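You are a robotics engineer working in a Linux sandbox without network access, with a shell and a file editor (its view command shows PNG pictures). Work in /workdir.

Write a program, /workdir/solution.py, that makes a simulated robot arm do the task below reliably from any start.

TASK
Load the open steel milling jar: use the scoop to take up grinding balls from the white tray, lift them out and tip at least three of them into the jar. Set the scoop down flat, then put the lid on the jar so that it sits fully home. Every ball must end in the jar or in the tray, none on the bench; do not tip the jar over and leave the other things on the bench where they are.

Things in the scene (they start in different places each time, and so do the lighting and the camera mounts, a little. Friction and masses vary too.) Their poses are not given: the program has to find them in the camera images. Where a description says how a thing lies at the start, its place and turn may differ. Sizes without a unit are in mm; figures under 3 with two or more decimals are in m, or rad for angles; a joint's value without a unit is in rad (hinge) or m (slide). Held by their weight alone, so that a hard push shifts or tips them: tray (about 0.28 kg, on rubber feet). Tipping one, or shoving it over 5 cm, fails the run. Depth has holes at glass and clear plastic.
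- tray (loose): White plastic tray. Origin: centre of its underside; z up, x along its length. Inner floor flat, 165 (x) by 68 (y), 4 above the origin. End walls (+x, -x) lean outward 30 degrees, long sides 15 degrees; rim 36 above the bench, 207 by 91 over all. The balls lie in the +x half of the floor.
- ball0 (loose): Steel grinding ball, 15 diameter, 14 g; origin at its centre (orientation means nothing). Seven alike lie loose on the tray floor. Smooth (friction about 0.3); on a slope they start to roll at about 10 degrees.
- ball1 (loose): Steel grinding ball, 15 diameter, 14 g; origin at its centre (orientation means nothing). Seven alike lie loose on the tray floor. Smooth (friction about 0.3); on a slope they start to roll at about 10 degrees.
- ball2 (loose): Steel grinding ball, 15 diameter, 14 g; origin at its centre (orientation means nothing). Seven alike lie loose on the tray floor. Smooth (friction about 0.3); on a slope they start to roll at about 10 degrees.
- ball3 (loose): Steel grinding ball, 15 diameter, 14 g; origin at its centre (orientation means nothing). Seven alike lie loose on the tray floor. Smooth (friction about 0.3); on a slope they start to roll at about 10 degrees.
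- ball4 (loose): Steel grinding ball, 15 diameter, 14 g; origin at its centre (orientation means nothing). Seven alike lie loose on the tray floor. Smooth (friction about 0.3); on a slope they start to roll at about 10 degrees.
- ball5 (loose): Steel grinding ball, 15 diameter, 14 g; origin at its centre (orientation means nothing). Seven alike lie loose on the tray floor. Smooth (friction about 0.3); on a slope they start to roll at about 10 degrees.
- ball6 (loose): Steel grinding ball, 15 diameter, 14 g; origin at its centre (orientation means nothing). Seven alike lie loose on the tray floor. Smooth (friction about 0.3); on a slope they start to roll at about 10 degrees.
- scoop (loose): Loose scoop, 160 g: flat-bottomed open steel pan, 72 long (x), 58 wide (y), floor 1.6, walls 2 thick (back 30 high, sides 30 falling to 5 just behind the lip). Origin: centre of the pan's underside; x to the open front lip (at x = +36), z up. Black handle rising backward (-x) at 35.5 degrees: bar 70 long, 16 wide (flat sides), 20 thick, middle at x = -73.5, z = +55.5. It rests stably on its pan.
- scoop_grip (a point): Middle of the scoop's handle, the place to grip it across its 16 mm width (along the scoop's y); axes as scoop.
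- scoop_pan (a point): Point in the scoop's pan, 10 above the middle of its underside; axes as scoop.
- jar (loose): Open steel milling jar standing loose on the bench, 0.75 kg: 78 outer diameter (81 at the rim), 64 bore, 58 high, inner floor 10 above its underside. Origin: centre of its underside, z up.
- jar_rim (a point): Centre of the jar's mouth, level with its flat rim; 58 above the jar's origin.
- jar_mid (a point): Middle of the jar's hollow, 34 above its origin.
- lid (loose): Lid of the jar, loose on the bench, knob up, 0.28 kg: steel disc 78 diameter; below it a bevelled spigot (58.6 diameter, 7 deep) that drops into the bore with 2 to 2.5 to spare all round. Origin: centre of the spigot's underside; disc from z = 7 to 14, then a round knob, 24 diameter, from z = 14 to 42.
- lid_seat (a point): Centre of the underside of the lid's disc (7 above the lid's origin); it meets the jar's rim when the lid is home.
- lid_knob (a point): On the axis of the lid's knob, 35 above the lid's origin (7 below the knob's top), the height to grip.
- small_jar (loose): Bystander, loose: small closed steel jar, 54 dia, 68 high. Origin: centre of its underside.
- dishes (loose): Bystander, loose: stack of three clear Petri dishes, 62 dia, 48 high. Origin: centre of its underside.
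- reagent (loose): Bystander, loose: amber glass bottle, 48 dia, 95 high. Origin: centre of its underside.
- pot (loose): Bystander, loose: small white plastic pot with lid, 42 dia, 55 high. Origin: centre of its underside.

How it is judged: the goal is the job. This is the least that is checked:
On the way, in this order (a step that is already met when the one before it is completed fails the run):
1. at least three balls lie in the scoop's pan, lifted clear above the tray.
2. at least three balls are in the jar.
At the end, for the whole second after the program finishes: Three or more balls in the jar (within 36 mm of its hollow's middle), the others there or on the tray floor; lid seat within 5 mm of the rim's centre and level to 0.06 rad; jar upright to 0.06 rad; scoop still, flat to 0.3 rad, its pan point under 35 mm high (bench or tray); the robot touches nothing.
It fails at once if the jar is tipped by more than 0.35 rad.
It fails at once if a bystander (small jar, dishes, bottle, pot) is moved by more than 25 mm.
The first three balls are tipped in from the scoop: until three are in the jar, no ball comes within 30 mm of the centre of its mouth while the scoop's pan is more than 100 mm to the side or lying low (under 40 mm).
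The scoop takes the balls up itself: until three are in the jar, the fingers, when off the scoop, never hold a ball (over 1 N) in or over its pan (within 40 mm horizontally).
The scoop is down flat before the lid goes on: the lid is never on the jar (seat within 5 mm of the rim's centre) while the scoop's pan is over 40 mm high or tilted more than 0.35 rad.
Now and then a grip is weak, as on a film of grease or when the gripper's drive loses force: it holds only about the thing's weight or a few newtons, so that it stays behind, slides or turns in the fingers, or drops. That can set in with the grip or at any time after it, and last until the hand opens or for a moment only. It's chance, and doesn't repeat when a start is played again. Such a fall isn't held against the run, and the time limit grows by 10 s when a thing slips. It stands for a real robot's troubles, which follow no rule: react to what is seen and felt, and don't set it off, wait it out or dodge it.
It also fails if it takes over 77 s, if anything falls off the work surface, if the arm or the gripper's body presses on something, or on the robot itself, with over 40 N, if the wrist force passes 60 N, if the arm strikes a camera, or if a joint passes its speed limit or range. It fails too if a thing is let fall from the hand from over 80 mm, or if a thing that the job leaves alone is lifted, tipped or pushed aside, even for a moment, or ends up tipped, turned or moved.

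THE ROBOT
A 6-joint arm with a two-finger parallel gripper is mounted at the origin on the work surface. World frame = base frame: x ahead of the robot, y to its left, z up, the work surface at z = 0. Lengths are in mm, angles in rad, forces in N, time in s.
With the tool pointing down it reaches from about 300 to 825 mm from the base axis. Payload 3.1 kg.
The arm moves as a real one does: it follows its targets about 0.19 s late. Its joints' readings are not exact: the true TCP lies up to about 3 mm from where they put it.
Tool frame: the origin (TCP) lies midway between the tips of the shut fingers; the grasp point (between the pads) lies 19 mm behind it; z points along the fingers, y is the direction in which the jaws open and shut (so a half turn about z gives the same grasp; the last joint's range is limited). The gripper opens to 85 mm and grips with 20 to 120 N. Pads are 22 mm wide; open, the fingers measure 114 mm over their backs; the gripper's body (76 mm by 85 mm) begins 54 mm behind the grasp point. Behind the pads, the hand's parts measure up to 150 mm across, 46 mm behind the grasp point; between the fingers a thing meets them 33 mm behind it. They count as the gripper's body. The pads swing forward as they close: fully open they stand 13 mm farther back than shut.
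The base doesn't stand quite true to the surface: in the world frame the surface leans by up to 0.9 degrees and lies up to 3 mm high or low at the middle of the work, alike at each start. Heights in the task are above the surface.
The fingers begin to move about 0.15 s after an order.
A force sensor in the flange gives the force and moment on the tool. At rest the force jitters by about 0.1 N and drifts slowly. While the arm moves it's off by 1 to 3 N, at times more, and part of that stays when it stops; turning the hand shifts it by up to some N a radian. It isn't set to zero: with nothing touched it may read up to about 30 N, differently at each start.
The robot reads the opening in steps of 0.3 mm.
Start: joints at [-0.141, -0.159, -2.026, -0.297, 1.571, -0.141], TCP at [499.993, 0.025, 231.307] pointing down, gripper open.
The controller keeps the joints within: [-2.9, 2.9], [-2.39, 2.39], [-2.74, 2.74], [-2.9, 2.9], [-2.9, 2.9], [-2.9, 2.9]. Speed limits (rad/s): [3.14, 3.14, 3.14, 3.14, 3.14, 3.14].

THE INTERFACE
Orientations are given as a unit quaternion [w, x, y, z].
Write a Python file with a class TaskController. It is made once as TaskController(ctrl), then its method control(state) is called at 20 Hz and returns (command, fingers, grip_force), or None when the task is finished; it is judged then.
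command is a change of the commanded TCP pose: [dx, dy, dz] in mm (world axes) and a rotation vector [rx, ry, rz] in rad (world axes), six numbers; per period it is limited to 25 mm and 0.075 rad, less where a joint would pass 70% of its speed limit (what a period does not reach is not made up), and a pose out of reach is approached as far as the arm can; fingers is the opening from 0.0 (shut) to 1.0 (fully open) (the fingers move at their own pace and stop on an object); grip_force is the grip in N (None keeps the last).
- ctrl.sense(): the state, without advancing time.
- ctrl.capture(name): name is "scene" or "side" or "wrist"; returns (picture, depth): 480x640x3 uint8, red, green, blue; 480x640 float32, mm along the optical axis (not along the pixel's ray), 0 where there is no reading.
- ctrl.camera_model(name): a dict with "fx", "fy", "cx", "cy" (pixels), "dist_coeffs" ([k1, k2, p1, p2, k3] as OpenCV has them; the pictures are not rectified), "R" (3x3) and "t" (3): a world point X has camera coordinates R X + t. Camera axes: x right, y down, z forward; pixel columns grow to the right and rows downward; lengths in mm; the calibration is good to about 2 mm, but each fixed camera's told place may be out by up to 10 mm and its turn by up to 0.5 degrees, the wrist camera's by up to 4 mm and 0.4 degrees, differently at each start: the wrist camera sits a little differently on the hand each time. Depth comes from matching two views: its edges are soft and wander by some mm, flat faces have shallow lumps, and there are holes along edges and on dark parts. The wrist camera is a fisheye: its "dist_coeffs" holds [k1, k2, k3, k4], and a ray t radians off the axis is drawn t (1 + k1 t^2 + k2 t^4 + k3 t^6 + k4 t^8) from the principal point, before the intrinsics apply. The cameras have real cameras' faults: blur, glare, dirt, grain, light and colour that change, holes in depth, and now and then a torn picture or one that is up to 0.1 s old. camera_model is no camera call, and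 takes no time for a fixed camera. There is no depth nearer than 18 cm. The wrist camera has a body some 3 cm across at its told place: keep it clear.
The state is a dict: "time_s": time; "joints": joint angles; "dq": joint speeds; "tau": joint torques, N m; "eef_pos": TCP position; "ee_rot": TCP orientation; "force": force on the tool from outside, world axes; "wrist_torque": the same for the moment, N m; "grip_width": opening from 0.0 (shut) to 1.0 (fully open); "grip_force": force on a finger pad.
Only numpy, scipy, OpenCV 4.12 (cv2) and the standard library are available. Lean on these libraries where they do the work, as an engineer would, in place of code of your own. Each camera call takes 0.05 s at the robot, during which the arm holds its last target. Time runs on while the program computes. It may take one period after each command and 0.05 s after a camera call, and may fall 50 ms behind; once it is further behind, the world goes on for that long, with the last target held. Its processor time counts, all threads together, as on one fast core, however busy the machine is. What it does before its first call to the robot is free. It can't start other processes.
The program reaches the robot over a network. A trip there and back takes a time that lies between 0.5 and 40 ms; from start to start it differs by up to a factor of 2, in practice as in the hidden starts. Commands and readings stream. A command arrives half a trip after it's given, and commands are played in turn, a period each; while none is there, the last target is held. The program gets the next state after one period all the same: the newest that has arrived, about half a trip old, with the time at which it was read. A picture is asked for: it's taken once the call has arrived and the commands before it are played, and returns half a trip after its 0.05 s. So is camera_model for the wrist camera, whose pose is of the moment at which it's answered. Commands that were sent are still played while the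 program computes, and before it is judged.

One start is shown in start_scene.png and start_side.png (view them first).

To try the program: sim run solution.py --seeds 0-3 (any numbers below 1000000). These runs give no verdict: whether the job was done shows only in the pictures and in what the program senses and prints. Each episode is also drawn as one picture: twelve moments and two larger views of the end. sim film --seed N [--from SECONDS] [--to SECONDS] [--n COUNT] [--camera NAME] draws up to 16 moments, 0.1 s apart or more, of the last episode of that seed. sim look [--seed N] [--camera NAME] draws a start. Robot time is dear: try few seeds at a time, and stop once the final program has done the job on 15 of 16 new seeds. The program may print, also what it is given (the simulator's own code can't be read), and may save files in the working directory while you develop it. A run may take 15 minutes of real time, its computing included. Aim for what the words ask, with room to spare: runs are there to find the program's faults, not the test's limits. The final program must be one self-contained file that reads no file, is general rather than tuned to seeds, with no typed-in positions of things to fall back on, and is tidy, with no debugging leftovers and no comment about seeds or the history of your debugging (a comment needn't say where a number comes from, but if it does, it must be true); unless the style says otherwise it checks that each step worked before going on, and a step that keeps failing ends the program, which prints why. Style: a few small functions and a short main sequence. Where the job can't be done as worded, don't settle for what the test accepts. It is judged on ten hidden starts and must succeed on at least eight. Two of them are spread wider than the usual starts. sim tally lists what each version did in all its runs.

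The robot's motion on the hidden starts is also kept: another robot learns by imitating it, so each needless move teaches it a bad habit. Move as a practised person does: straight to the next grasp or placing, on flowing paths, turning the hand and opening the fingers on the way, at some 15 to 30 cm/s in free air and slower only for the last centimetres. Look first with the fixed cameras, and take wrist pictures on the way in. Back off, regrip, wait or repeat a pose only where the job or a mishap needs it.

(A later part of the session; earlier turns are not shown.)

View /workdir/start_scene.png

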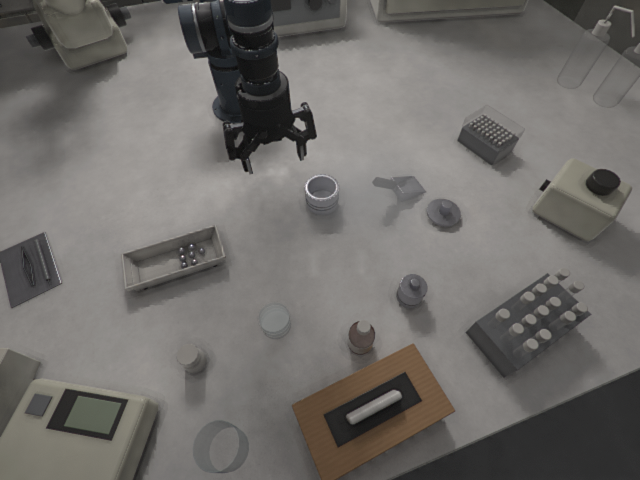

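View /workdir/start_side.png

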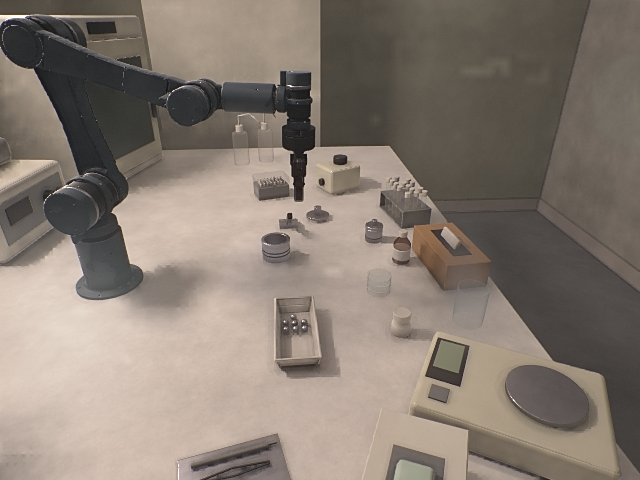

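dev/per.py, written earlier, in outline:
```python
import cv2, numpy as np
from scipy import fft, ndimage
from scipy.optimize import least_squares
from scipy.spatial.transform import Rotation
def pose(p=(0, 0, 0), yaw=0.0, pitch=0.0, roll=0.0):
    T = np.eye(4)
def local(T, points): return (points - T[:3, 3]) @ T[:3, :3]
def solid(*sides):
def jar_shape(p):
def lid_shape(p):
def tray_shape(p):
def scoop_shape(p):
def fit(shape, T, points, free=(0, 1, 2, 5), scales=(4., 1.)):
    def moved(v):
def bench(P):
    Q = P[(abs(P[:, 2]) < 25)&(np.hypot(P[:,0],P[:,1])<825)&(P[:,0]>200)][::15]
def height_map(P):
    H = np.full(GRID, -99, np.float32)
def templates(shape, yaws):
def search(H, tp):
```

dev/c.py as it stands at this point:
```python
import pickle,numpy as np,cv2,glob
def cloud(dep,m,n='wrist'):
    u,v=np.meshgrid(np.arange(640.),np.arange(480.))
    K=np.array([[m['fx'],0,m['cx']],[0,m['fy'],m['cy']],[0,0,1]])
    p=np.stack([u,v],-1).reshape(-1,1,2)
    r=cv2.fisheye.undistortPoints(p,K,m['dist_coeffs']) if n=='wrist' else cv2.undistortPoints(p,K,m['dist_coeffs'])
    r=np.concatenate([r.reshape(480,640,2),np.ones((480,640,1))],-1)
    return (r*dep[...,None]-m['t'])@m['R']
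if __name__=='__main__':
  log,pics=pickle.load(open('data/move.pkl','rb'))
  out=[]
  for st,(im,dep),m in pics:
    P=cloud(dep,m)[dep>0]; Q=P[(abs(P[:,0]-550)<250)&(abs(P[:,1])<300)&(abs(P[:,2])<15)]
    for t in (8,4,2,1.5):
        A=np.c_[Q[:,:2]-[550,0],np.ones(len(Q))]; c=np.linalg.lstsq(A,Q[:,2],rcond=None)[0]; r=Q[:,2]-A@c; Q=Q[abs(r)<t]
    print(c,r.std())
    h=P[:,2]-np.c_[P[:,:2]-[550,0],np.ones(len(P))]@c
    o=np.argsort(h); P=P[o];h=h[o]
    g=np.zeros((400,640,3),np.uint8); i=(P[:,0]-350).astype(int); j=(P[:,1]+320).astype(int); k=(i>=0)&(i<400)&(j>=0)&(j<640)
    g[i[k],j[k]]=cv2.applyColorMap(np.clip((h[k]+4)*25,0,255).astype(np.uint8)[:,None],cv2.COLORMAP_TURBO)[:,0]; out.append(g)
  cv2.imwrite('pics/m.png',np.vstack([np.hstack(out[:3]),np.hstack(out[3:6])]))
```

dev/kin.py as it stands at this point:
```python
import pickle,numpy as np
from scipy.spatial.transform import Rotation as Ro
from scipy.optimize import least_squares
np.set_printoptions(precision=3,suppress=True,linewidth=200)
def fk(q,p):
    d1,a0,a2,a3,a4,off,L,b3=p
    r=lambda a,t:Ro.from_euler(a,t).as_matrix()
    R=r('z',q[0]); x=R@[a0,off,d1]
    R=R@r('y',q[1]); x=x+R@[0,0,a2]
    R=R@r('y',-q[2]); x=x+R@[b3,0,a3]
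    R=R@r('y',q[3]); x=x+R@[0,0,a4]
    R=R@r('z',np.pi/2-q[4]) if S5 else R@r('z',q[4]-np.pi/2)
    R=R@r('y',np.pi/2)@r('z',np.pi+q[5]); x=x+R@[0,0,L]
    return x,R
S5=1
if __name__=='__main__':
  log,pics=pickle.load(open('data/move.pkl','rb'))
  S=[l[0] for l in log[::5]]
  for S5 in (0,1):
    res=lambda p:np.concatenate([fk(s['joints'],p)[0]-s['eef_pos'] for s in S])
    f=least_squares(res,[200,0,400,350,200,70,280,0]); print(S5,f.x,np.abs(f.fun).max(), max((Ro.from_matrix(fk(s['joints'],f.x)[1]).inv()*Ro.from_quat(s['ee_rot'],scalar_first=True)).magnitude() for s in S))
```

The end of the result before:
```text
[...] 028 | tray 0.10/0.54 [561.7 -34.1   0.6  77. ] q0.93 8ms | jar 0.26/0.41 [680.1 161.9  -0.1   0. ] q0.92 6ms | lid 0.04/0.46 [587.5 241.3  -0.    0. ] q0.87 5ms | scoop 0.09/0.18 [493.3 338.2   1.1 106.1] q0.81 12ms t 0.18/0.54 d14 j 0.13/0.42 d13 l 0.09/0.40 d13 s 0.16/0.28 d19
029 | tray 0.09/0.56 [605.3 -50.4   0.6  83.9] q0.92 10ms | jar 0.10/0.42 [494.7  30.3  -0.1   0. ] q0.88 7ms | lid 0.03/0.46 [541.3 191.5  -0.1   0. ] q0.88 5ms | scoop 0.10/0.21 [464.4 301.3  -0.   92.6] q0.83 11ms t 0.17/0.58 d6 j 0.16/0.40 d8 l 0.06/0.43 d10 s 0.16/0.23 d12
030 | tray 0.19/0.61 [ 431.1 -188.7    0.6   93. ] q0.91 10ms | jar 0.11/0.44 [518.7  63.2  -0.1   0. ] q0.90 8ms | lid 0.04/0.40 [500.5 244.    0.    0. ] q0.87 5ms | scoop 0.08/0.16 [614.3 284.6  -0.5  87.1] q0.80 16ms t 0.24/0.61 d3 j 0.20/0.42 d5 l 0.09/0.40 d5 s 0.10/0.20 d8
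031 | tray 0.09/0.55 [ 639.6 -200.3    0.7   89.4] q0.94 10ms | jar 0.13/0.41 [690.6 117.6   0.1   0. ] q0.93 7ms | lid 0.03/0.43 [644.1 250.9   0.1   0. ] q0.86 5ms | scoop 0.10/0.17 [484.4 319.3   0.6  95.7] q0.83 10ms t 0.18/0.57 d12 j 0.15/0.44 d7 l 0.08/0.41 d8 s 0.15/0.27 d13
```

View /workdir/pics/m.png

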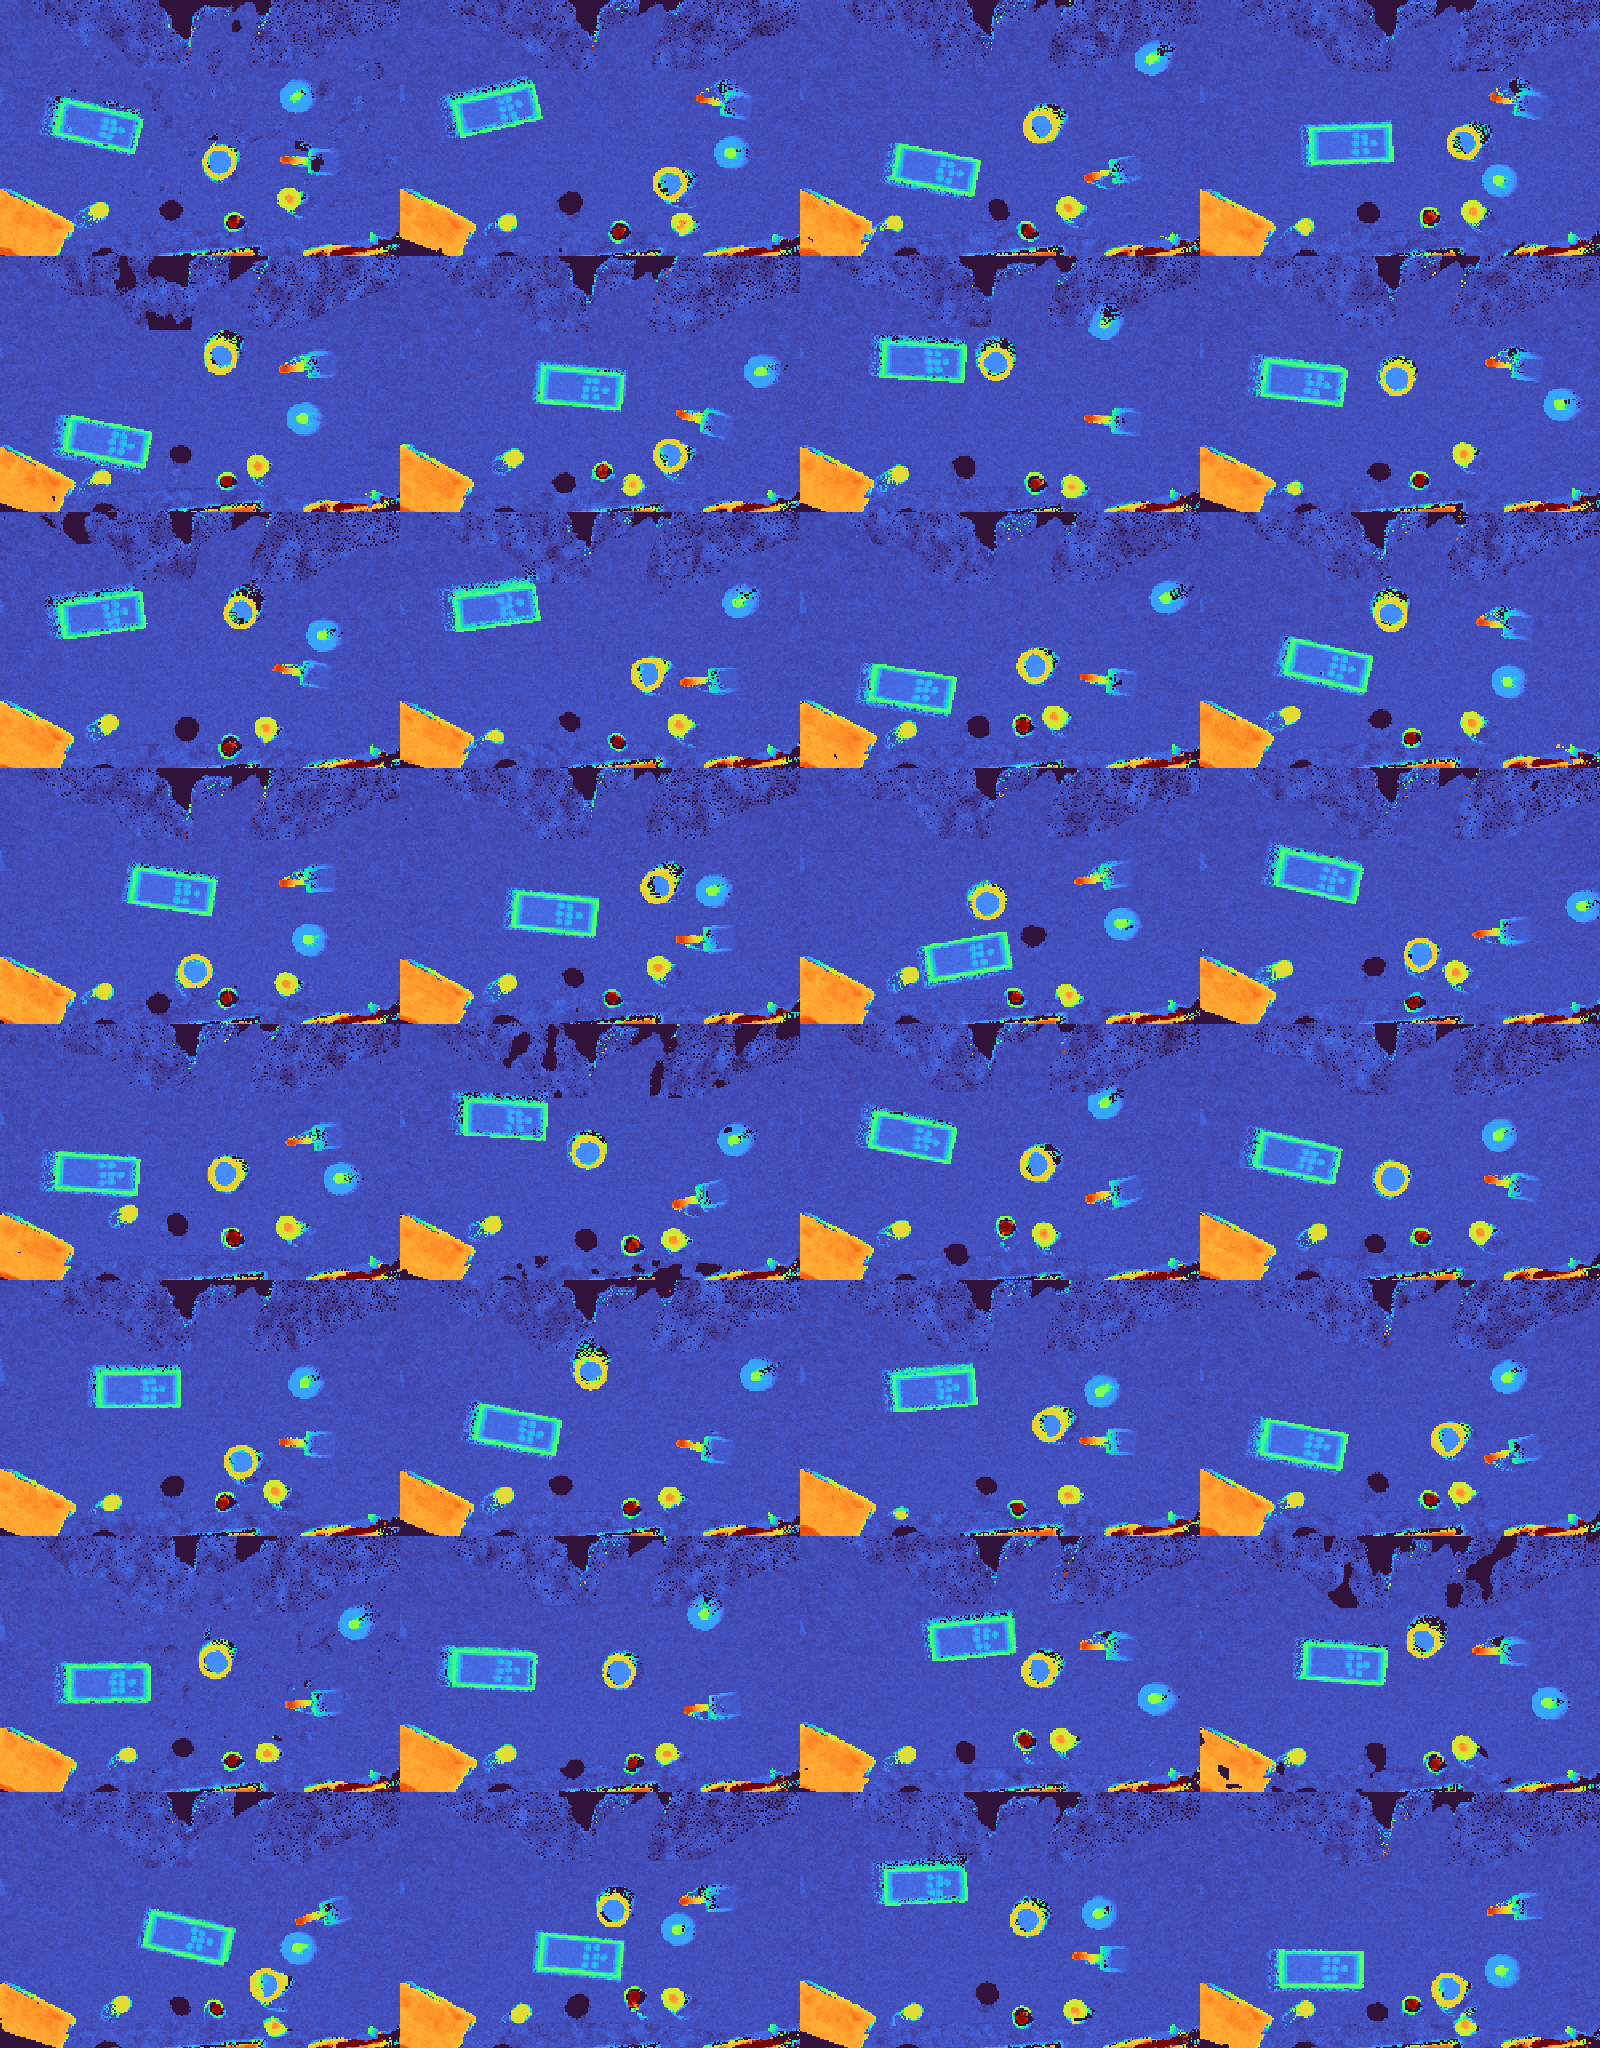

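```bash
cd /workdir; cat > dev/t2.py <<'E'
import sys,time,glob,pickle; sys.path.insert(0,'dev')
from per import *; from c import cloud
import kin; kin.S5=0
np.set_printoptions(precision=2,suppress=True,linewidth=200)
PK=[234.23,0,338.05,356.35,207.65,70.29,232.51,0]
def ik(T):
    def r(q):
        x,R=kin.fk(q,PK); return np.r_[(x-T[:3,3])/100,Rotation.from_matrix(R.T@T[:3,:3]).as_rotvec()]
    f=least_squares(r,[-.3,0.2,-1.8,-.3,1.8,-1.9]); return np.r_[f.x,f.cost]
for tilt in (30,20):
  G=pose((-73.5,0,55.5),pitch=-tilt*DEG)@pose(roll=np.pi)@pose((0,0,11))
  for (x,y,yaw) in [(430,-266,104),(400,-300,110),(380,-320,115),(670,-266,104),(700,-300,110),(700,-300,70),(400,-20,70)]:
    Tt=pose((x,y,0),yaw*DEG)
    print(tilt,x,y,yaw,ik(Tt@pose((-5,0,4),pitch=8*DEG)@pose((-36,0,0))@G),ik(Tt@pose((92,0,30),pitch=-14*DEG)@pose((-36,0,0))@G))
  for (x,y,yaw,p) in [(740,200,90,35),(740,200,90,-14),(740,200,130,35),(740,200,50,35),(400,-40,90,-14),(400,-40,50,-14),(400,-40,50,35)]:
    print('jar',x,y,yaw,p,ik(pose((x,y,65),yaw*DEG)@pose((-15,0,0),pitch=p*DEG)@pose((-36,0,0))@G))
log,pics=pickle.load(open('data/move.pkl','rb'))
L=pickle.load(open('data/lay.pkl','rb'))[3]
out=[]
for st,(im,dep),m in pics:
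    P=cloud(dep,m)[dep>0]; B=bench(P); s=''
    P=P[local(B,P)[:,2]>3]
    for k in SH:
        T=B@pose(L[k][:3],L[k][3]*DEG); Q=P[np.linalg.norm(P-T[:3,3],axis=1)<130]
        if (SH[k][0](local(T,Q))<10).sum()<200: s+=' | -'; continue
        T,q,n=fit(SH[k][0],T,Q,(0,1,2,5) if k in('tray','scoop') else (0,1,2))
        s+=' | %s %s %.1f q%.2f n%d'%(k,T[:3,3],np.arctan2(T[1,0],T[0,0])/DEG,q,n)
        if k=='tray':
            p=local(T,Q); g=np.zeros((100,220),np.float32); w=g.copy(); i=np.round(p[:,:2]+[110,50]).astype(int); kk=(i>=0).all(1)&(i<[220,100]).all(1)
            np.add.at(g,(i[kk,1],i[kk,0]),p[kk,2]); np.add.at(w,(i[kk,1],i[kk,0]),1)
            g=cv2.GaussianBlur(g,(0,0),1.2)/(cv2.GaussianBlur(w,(0,0),1.2)+1e-4)
            out.append(cv2.resize(cv2.applyColorMap(np.clip(g*10,0,255).astype(np.uint8),cv2.COLORMAP_TURBO),None,fx=3,fy=3)); print(g[25:75,110:170].max())
    print(s)
cv2.imwrite('pics/m.png',np.vstack(out))
E
python3 dev/t2.py
```

View /workdir/pics/m.png

```text
30 430 -266 104 [-0.86  0.46 -1.66 -0.2   1.74 -2.71  0.  ] [-0.86  0.54 -1.53  0.21  1.89 -2.79  0.  ]
30 400 -300 110 [-0.9   0.49 -1.6  -0.16  1.69 -2.85  0.  ] [-0.9   0.58 -1.46  0.27  1.79 -2.91  0.  ]
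30 380 -320 115 [-0.92  0.51 -1.57 -0.13  1.65 -2.95  0.  ] [-0.92  0.6  -1.42  0.31  1.72 -2.99  0.  ]
30 670 -266 104 [-0.64  1.05 -0.7   0.13  1.81 -2.5   0.  ] [-0.64  1.19 -0.43  0.59  2.03 -2.61  0.  ]
30 700 -300 110 [-0.64  1.42 -0.    0.43  1.78 -2.58  0.  ] [-0.64  1.42  0.    0.7   1.99 -2.65  0.01]
30 700 -300 70 [-0.73  0.87 -1.1  -0.26  1.93 -1.98  0.  ] [-0.72  0.93 -1.08 -0.1   2.27 -2.07  0.  ]
30 400 -20 70 [-0.71 -0.21 -2.58 -0.66  1.93 -1.96  0.  ] [-0.7  -0.07 -2.59 -0.63  2.28 -2.04  0.  ]
jar 740 200 90 35 [ 0.1   0.65 -1.23 -0.3   1.48 -1.47  0.  ]
jar 740 200 90 -14 [-0.21  0.76 -1.35 -0.34  2.32 -1.86  0.  ]
jar 740 200 130 35 [ 0.11  0.77 -1.06 -0.31  1.5  -2.16  0.  ]
jar 740 200 50 35 [ 0.12  0.55 -1.36 -0.27  1.51 -0.75  0.  ]
jar 400 -40 90 -14 [-0.82  0.14 -2.02  0.03  2.06 -2.55  0.  ]
jar 400 -40 50 -14 [-1.09 -0.46 -2.67 -0.29  2.27 -2.1   0.  ]
jar 400 -40 50 35 [-0.41 -0.54 -2.47 -0.33  1.49 -1.28  0.  ]
20 430 -266 104 [-0.84  0.4  -1.82 -0.47  1.67 -2.66  0.  ] [-0.84  0.43 -1.71 -0.04  1.84 -2.73  0.  ]
20 400 -300 110 [-0.89  0.42 -1.78 -0.44  1.64 -2.81  0.  ] [-0.89  0.46 -1.66  0.02  1.76 -2.86  0.  ]
20 380 -320 115 [-0.91  0.43 -1.76 -0.42  1.62 -2.92  0.  ] [-0.91  0.47 -1.63  0.05  1.7  -2.96  0.  ]
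20 670 -266 104 [-0.62  0.94 -0.95 -0.16  1.71 -2.44  0.  ] [-0.61  1.   -0.81  0.24  1.94 -2.52  0.  ]
20 700 -300 110 [-0.61  1.17 -0.52  0.06  1.69 -2.54  0.  ] [-0.61  1.42 -0.    0.65  1.9  -2.62  0.  ]
20 700 -300 70 [-0.69  0.84 -1.17 -0.37  1.77 -1.92  0.  ] [-0.69  0.88 -1.16 -0.25  2.13 -1.97  0.  ]
20 400 -20 70 [-0.62 -0.21 -2.61 -0.77  1.77 -1.85  0.  ] [-0.62 -0.09 -2.62 -0.79  2.14 -1.89  0.  ]
jar 740 200 90 35 [ 0.15  0.67 -1.19 -0.25  1.31 -1.41  0.  ]
jar 740 200 90 -14 [-0.17  0.74 -1.38 -0.43  2.15 -1.78  0.  ]
jar 740 200 130 35 [ 0.15  0.75 -1.18 -0.49  1.35 -2.13  0.  ]
jar 740 200 50 35 [ 0.16  0.63 -1.16 -0.02  1.4  -0.7   0.  ]
jar 400 -40 90 -14 [-0.78  0.05 -2.14 -0.17  1.98 -2.45  0.  ]
jar 400 -40 50 -14 [-1.01 -0.5  -2.71 -0.44  2.13 -1.94  0.  ]
jar 400 -40 50 35 [-0.31 -0.47 -2.4  -0.27  1.33 -1.17  0.  ]
19.100946
 | tray [ 558.   -124.55    5.52] 92.5 q0.92 n1340 | jar [554.36 156.28   3.32] 0.0 q0.93 n1748 | lid [648.   244.31   3.19] 0.0 q0.88 n1267 | scoop [461.36 323.88   3.42] 75.8 q0.86 n1160
 | - | jar [555.11 155.72   2.71] 0.0 q0.93 n1444 | lid [649.59 243.1    2.21] 0.0 q0.88 n1796 | scoop [463.29 323.71   0.63] 76.0 q0.87 n1079
4.605383
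 | tray [ 558.26 -124.82    5.51] 92.4 q0.94 n1104 | jar [554.5  156.71   2.63] -0.0 q0.93 n1473 | lid [648.61 244.72   2.  ] -0.0 q0.91 n1259 | scoop [462.12 322.13  -2.98] 75.7 q0.90 n373
18.891056
 | tray [ 557.94 -127.31    4.67] 92.7 q0.95 n1251 | jar [553.33 154.5    4.46] 0.0 q0.84 n961 | - | -
18.924202
 | tray [ 558.26 -129.05    3.42] 92.6 q0.93 n1393 | jar [554.01 152.94  -1.62] 0.0 q0.77 n1755 | lid [647.92 241.52  -1.49] 0.0 q0.81 n752 | scoop [460.55 320.35  -0.34] 76.4 q0.77 n506
0.0
 | tray [ 555.46 -125.16    4.21] 89.5 q0.86 n253 | jar [555.6  157.36   2.67] 0.0 q0.95 n1522 | lid [649.27 244.97   2.29] 0.0 q0.91 n1252 | scoop [463.05 323.12   3.19] 75.8 q0.89 n1423
19.013403
 | tray [ 557.82 -123.12    5.01] 92.7 q0.92 n1308 | jar [553.87 157.13   3.31] -0.0 q0.94 n1430 | lid [647.96 244.97   3.08] -0.0 q0.92 n1524 | scoop [461.79 324.78   3.33] 75.9 q0.89 n1603
```

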